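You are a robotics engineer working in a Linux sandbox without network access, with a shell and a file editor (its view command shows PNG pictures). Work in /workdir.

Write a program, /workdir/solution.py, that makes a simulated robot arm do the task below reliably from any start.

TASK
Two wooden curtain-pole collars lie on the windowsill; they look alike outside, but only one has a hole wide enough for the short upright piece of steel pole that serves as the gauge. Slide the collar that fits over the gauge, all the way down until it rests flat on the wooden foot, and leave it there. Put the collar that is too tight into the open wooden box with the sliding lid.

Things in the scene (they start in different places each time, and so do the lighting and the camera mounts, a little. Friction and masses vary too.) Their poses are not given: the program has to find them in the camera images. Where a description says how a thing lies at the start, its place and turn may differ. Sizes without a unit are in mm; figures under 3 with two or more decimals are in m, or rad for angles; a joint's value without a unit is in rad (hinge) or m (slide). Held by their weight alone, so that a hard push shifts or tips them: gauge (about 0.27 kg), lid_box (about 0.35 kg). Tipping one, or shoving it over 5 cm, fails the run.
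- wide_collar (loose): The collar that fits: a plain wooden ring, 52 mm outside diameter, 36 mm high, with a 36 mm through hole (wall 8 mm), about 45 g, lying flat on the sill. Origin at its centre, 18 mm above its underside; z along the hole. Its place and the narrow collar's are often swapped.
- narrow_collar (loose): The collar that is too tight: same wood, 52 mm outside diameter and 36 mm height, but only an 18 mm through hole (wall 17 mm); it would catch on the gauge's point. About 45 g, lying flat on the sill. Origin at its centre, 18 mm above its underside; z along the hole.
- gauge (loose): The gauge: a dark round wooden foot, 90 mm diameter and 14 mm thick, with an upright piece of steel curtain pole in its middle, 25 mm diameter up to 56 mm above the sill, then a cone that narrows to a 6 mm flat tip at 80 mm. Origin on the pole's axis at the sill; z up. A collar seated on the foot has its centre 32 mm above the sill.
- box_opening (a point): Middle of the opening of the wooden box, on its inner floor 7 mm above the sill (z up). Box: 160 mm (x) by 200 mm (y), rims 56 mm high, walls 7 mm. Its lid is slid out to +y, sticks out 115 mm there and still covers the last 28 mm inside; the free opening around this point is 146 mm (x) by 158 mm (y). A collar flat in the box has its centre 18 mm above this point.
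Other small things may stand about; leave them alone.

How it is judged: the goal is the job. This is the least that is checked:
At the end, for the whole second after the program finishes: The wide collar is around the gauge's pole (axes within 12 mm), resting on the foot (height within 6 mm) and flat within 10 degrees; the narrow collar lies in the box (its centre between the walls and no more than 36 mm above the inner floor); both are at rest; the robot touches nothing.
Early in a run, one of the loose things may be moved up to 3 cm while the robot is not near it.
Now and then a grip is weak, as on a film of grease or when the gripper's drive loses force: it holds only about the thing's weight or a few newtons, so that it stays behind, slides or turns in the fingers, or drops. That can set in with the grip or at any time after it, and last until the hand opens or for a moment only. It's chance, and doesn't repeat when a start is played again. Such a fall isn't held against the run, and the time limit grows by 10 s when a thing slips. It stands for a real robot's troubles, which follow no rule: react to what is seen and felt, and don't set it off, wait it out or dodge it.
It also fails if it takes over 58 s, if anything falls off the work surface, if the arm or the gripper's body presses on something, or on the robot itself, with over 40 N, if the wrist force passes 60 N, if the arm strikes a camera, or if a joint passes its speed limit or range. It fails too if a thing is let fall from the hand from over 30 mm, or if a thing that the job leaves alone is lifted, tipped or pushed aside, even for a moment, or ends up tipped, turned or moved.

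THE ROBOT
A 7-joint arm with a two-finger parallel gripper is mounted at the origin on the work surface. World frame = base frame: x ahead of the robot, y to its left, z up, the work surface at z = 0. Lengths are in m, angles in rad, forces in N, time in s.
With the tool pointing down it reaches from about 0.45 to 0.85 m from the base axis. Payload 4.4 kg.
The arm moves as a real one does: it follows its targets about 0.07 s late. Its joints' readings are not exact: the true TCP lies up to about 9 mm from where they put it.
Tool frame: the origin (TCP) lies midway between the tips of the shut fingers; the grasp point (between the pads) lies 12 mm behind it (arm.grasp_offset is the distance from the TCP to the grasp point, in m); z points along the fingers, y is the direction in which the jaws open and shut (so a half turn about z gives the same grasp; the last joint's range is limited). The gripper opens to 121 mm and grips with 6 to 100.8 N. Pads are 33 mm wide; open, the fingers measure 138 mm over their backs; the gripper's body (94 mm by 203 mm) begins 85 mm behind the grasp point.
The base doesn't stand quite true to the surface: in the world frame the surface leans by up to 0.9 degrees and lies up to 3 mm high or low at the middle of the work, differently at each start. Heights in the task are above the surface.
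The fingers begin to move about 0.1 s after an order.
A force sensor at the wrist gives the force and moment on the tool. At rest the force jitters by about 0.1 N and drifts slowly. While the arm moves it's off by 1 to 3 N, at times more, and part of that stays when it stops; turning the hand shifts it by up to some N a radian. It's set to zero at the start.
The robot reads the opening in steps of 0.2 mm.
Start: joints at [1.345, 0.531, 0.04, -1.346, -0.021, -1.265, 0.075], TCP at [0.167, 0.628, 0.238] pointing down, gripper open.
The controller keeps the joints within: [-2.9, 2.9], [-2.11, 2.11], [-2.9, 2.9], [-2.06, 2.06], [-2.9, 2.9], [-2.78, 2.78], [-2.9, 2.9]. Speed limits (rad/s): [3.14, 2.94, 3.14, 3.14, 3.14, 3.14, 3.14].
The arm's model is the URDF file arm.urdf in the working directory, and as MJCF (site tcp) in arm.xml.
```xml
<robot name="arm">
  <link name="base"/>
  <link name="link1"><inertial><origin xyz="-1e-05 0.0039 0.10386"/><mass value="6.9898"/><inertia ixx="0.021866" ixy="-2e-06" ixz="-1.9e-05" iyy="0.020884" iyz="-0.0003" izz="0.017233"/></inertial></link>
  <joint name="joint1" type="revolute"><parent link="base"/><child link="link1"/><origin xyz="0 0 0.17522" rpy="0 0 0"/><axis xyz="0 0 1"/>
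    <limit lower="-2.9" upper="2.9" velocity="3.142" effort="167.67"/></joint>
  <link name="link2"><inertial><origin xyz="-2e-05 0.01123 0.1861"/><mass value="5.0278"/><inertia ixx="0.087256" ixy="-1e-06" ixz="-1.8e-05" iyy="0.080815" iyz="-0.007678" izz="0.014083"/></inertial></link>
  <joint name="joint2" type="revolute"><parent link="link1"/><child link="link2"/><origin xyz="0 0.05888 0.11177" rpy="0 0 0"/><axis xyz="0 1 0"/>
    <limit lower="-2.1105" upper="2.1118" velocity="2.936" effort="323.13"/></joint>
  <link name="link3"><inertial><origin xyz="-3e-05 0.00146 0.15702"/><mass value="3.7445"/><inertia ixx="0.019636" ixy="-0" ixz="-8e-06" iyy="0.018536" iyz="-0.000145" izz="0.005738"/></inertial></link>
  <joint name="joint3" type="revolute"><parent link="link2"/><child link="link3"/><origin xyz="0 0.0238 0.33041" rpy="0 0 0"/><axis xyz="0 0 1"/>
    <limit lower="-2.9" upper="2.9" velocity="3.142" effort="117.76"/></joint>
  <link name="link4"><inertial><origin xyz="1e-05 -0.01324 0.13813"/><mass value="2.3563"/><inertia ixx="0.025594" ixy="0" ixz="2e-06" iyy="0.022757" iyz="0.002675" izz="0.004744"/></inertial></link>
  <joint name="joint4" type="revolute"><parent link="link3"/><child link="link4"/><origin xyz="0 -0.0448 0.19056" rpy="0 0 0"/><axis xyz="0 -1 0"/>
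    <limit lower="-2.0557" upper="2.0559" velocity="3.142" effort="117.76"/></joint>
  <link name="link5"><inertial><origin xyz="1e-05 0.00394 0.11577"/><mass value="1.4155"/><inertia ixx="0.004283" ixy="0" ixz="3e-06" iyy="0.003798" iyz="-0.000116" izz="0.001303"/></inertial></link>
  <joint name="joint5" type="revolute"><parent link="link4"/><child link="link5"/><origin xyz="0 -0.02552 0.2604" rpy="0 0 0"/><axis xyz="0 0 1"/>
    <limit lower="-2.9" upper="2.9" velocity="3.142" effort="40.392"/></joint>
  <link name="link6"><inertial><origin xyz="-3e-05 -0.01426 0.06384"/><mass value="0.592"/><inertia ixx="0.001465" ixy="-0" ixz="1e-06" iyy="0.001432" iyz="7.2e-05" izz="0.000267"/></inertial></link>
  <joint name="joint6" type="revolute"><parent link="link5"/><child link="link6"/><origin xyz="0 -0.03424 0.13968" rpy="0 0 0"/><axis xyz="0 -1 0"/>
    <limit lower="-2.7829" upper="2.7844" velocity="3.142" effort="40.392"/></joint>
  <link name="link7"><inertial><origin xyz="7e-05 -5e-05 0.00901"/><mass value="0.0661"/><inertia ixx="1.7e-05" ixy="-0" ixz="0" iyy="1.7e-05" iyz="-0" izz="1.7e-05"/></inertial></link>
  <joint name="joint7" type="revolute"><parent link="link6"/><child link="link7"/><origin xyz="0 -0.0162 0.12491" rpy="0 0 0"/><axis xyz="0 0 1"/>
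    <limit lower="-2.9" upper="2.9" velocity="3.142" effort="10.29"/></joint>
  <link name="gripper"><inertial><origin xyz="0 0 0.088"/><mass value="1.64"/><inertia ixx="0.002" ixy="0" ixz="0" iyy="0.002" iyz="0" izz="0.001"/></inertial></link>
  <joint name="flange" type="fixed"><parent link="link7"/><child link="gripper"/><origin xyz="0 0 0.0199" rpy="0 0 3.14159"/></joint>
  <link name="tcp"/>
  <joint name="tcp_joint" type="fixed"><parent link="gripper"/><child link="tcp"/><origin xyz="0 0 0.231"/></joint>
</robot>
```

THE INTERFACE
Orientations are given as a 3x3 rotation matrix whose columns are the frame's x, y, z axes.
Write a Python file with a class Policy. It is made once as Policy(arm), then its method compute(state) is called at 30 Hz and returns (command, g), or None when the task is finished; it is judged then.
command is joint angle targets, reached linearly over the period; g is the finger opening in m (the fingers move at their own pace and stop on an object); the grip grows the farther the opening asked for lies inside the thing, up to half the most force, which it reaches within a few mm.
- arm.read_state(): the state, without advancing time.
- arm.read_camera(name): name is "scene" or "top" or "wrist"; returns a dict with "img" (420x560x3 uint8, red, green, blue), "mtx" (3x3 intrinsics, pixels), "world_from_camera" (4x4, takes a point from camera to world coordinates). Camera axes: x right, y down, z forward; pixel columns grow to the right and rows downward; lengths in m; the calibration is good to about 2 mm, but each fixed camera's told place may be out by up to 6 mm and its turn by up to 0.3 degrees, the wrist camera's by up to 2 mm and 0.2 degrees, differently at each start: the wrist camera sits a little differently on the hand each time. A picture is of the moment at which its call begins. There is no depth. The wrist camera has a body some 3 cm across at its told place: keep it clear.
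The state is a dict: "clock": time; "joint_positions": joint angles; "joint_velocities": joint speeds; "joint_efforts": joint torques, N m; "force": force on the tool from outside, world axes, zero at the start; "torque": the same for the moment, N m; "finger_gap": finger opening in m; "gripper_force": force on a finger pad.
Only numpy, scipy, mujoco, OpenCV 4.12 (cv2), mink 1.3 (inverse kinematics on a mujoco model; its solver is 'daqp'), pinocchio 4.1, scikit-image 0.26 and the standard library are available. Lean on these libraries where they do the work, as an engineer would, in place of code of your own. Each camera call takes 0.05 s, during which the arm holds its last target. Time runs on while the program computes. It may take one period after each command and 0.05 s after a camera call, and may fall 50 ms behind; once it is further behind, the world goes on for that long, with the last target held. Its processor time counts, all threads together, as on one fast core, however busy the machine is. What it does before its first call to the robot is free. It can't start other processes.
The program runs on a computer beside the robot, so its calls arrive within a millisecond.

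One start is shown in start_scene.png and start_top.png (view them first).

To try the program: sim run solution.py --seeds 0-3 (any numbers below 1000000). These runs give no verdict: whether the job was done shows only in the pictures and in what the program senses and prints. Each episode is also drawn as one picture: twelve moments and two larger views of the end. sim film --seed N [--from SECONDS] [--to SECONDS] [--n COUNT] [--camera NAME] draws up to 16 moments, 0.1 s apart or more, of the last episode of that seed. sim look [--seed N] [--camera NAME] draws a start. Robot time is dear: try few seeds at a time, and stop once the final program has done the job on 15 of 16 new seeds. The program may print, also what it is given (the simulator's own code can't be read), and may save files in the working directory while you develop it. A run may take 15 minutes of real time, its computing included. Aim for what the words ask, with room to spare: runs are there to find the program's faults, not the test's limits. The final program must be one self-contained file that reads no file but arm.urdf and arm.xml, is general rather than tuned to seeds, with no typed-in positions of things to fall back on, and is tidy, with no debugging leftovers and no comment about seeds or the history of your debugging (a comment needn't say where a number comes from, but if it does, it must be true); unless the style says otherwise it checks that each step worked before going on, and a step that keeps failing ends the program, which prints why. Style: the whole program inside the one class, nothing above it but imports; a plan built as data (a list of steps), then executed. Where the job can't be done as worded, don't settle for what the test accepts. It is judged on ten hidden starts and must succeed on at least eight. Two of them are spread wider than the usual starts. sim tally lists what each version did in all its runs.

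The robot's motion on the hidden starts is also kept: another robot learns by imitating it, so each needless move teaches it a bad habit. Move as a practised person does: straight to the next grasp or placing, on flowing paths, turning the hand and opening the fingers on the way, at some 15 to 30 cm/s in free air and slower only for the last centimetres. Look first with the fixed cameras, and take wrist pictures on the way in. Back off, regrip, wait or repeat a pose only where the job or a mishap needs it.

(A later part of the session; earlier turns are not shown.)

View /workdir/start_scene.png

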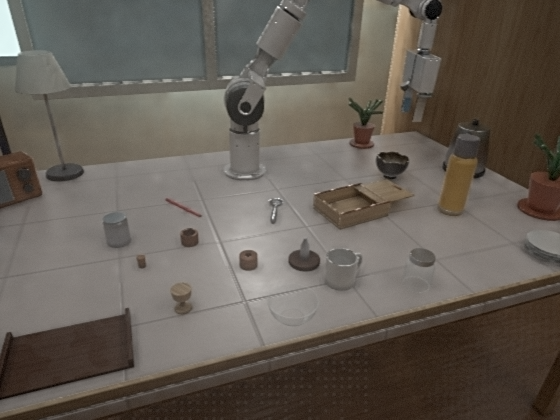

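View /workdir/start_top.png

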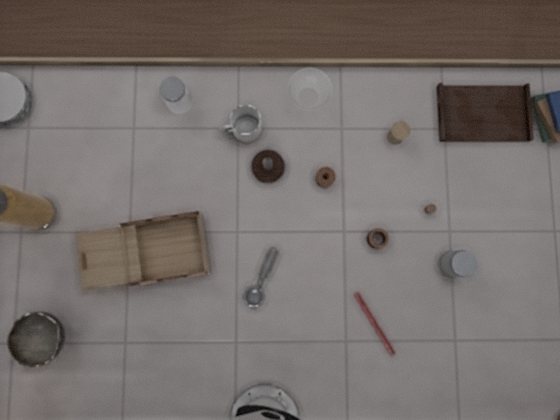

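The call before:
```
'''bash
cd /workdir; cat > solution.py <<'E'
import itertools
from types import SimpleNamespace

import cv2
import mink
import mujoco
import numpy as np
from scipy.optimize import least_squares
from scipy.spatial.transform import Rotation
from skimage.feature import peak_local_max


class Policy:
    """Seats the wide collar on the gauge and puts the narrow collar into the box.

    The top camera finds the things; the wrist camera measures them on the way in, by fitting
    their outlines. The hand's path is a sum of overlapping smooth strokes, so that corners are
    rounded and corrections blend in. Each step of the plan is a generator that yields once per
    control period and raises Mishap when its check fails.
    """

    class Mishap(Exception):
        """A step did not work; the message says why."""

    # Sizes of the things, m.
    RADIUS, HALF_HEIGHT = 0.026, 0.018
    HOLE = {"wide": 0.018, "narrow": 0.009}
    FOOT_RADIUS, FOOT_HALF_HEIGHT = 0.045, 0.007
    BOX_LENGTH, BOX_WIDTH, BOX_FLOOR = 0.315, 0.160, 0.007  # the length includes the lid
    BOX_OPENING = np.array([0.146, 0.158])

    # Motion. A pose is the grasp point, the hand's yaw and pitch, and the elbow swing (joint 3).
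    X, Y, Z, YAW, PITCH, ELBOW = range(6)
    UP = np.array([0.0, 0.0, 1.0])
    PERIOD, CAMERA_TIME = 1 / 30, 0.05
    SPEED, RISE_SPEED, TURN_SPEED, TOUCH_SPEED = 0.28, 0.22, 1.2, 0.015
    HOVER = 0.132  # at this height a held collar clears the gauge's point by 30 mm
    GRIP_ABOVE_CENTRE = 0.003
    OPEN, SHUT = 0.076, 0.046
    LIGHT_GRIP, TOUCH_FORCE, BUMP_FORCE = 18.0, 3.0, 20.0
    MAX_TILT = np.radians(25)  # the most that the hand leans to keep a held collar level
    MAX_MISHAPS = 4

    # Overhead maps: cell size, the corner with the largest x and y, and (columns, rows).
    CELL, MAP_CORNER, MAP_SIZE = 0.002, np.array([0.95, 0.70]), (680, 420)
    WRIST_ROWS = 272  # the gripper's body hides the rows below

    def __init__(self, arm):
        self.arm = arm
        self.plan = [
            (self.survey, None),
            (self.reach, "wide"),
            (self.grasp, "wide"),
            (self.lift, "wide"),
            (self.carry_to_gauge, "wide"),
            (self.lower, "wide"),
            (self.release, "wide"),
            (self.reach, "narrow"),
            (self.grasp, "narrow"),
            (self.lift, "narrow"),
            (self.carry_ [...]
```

View /workdir/pics/o.png

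```text
0 0.11s g1.00 [-0.1414  0.9899]  [0.38 -0.20 s0.94 h0.58 w1.07] [0.53 -0.31 s1.00 h0.42 w0.77] [0.73 -0.35 s0.72 h-0.01 w1.08]
1 0.11s g0.97 [0.2652 0.9642]  [0.54 -0.29 s0.97 h0.50 w0.69] [0.37 -0.36 s1.00 h0.52 w1.05] [0.79 -0.41 s0.62 h-0.01 w1.11]
2 0.11s g0.88 [0.0555 0.9985]  [0.49 -0.16 s0.89 h0.35 w1.10] [0.41 -0.44 s0.98 h0.50 w0.65] [0.80 -0.36 s0.61 h-0.01 w1.06]
3 0.11s g1.00 [0.175  0.9846]  [0.54 -0.26 s1.00 h0.46 w1.05] [0.42 -0.14 s0.91 h0.27 w0.82] [0.75 -0.38 s0.62 h-0.01 w1.07]
4 0.12s g1.00 [0.1915 0.9815]  [0.51 -0.15 s0.92 h0.54 w1.07] [0.60 -0.28 s1.00 h0.34 w0.75]
5 0.12s g1.00 [0.2793 0.9602]  [0.47 -0.24 s0.64 h0.50 w1.08] [0.66 -0.19 s0.97 h0.52 w0.75]
6 0.11s g0.89 [0.0971 0.9953]  [0.47 -0.20 s1.00 h0.46 w1.04] [0.61 -0.10 s0.97 h0.34 w0.81] [0.77 -0.38 s0.75 h-0.01 w1.05]
7 0.12s g1.00 [-0.1993  0.9799]  [0.51 -0.13 s0.89 h0.54 w1.06] [0.60 -0.25 s0.98 h0.38 w0.78] [0.78 -0.36 s0.61 h-0.01 w1.10]
8 0.12s g1.00 [0.2    0.9798]  [0.56 -0.38 s1.00 h0.41 w1.08] [0.37 -0.26 s1.00 h0.29 w0.85]
9 0.13s g1.00 [-0.1961  0.9806]  [0.59 -0.20 s1.00 h0.47 w1.07] [0.49 -0.22 s0.91 h0.35 w0.79] [0.78 -0.42 s0.77 h-0.01 w1.12]
10 0.12s g1.00 [-0.2484  0.9687]  [0.42 -0.38 s1.00 h0.49 w1.07] [0.53 -0.13 s0.97 h0.43 w0.78] [0.82 -0.36 s0.70 h-0.02 w1.09]
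11 0.12s g1.00 [0.0725 0.9974]  [0.40 -0.33 s0.91 h0.48 w1.04] [0.50 -0.30 s0.70 h0.51 w0.71] [0.79 -0.39 s0.73 h-0.02 w1.10]
12 0.12s g0.97 [0.2195 0.9756]  [0.51 -0.28 s1.00 h0.57 w1.10] [0.59 -0.22 s1.00 h0.43 w0.78]
13 0.10s g1.00 [0.0933 0.9956]  [0.55 -0.20 s1.00 h0.34 w1.06] [0.54 -0.09 s0.80 h0.36 w0.79]
14 0.11s g1.00 [0.29  0.957]  [0.65 -0.26 s1.00 h0.38 w1.04] [0.38 -0.23 s0.88 h0.37 w0.78] [0.81 -0.35 s0.69 h0.02 w1.10]
15 0.13s g1.00 [-0.1087  0.9941]  [0.52 -0.27 s1.00 h0.49 w1.07] [0.42 -0.26 s0.97 h0.38 w0.74] [0.79 -0.40 s0.66 h-0.02 w1.06]
16 0.12s g1.00 [-0.206   0.9785]  [0.35 -0.31 s0.86 h0.60 w0.71] [0.59 -0.19 s1.00 h0.45 w1.06] [0.79 -0.39 s0.67 h0.00 w1.08]
17 0.10s g1.00 [-0.0665  0.9978]  [0.60 -0.24 s1.00 h0.37 w1.04] [0.38 -0.38 s0.95 h0.36 w0.78]
18 0.11s g1.00 [-0.013   0.9999]  [0.55 -0.24 s0.88 h0.46 w1.07] [0.47 -0.33 s0.91 h0.35 w0.84] [0.82 -0.37 s0.77 h-0.00 w1.09]
19 0.12s g1.00 [-0.0375  0.9993]  [0.66 -0.21 s1.00 h0.50 w1.05] [0.57 -0.26 s0.98 h0.32 w0.79] [0.73 -0.38 s0.81 h-0.01 w1.06]
20 0.12s g0.78 [-0.2032  0.9791]  [0.66 -0.18 s0.92 h0.49 w1.07] [0.44 -0.27 s0.98 h0.53 w0.71]
21 0.12s g1.00 [0.2334 0.9724]  [0.52 -0.30 s0.94 h0.45 w1.07] [0.61 -0.17 s0.92 h0.44 w0.76] [0.79 -0.38 s0.69 h0.00 w1.13]
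22 0.12s g1.00 [-0.2922  0.9564]  [0.47 -0.36 s1.00 h0.35 w1.03] [0.79 -0.35 s0.64 h-0.01 w1.08] [0.54 -0.28 s0.86 h0.32 w0.83]
23 0.13s g1.00 [0.1644 0.9864]  [0.53 -0.13 s0.86 h0.58 w1.06] [0.59 -0.26 s1.00 h0.40 w0.76] [0.78 -0.38 s0.73 h0.01 w1.06]
24 0.12s g1.00 [0.2425 0.9701]  [0.59 -0.19 s1.00 h0.39 w0.71] [0.44 -0.28 s1.00 h0.34 w1.04] [0.72 -0.41 s0.61 h0.00 w1.06]
```

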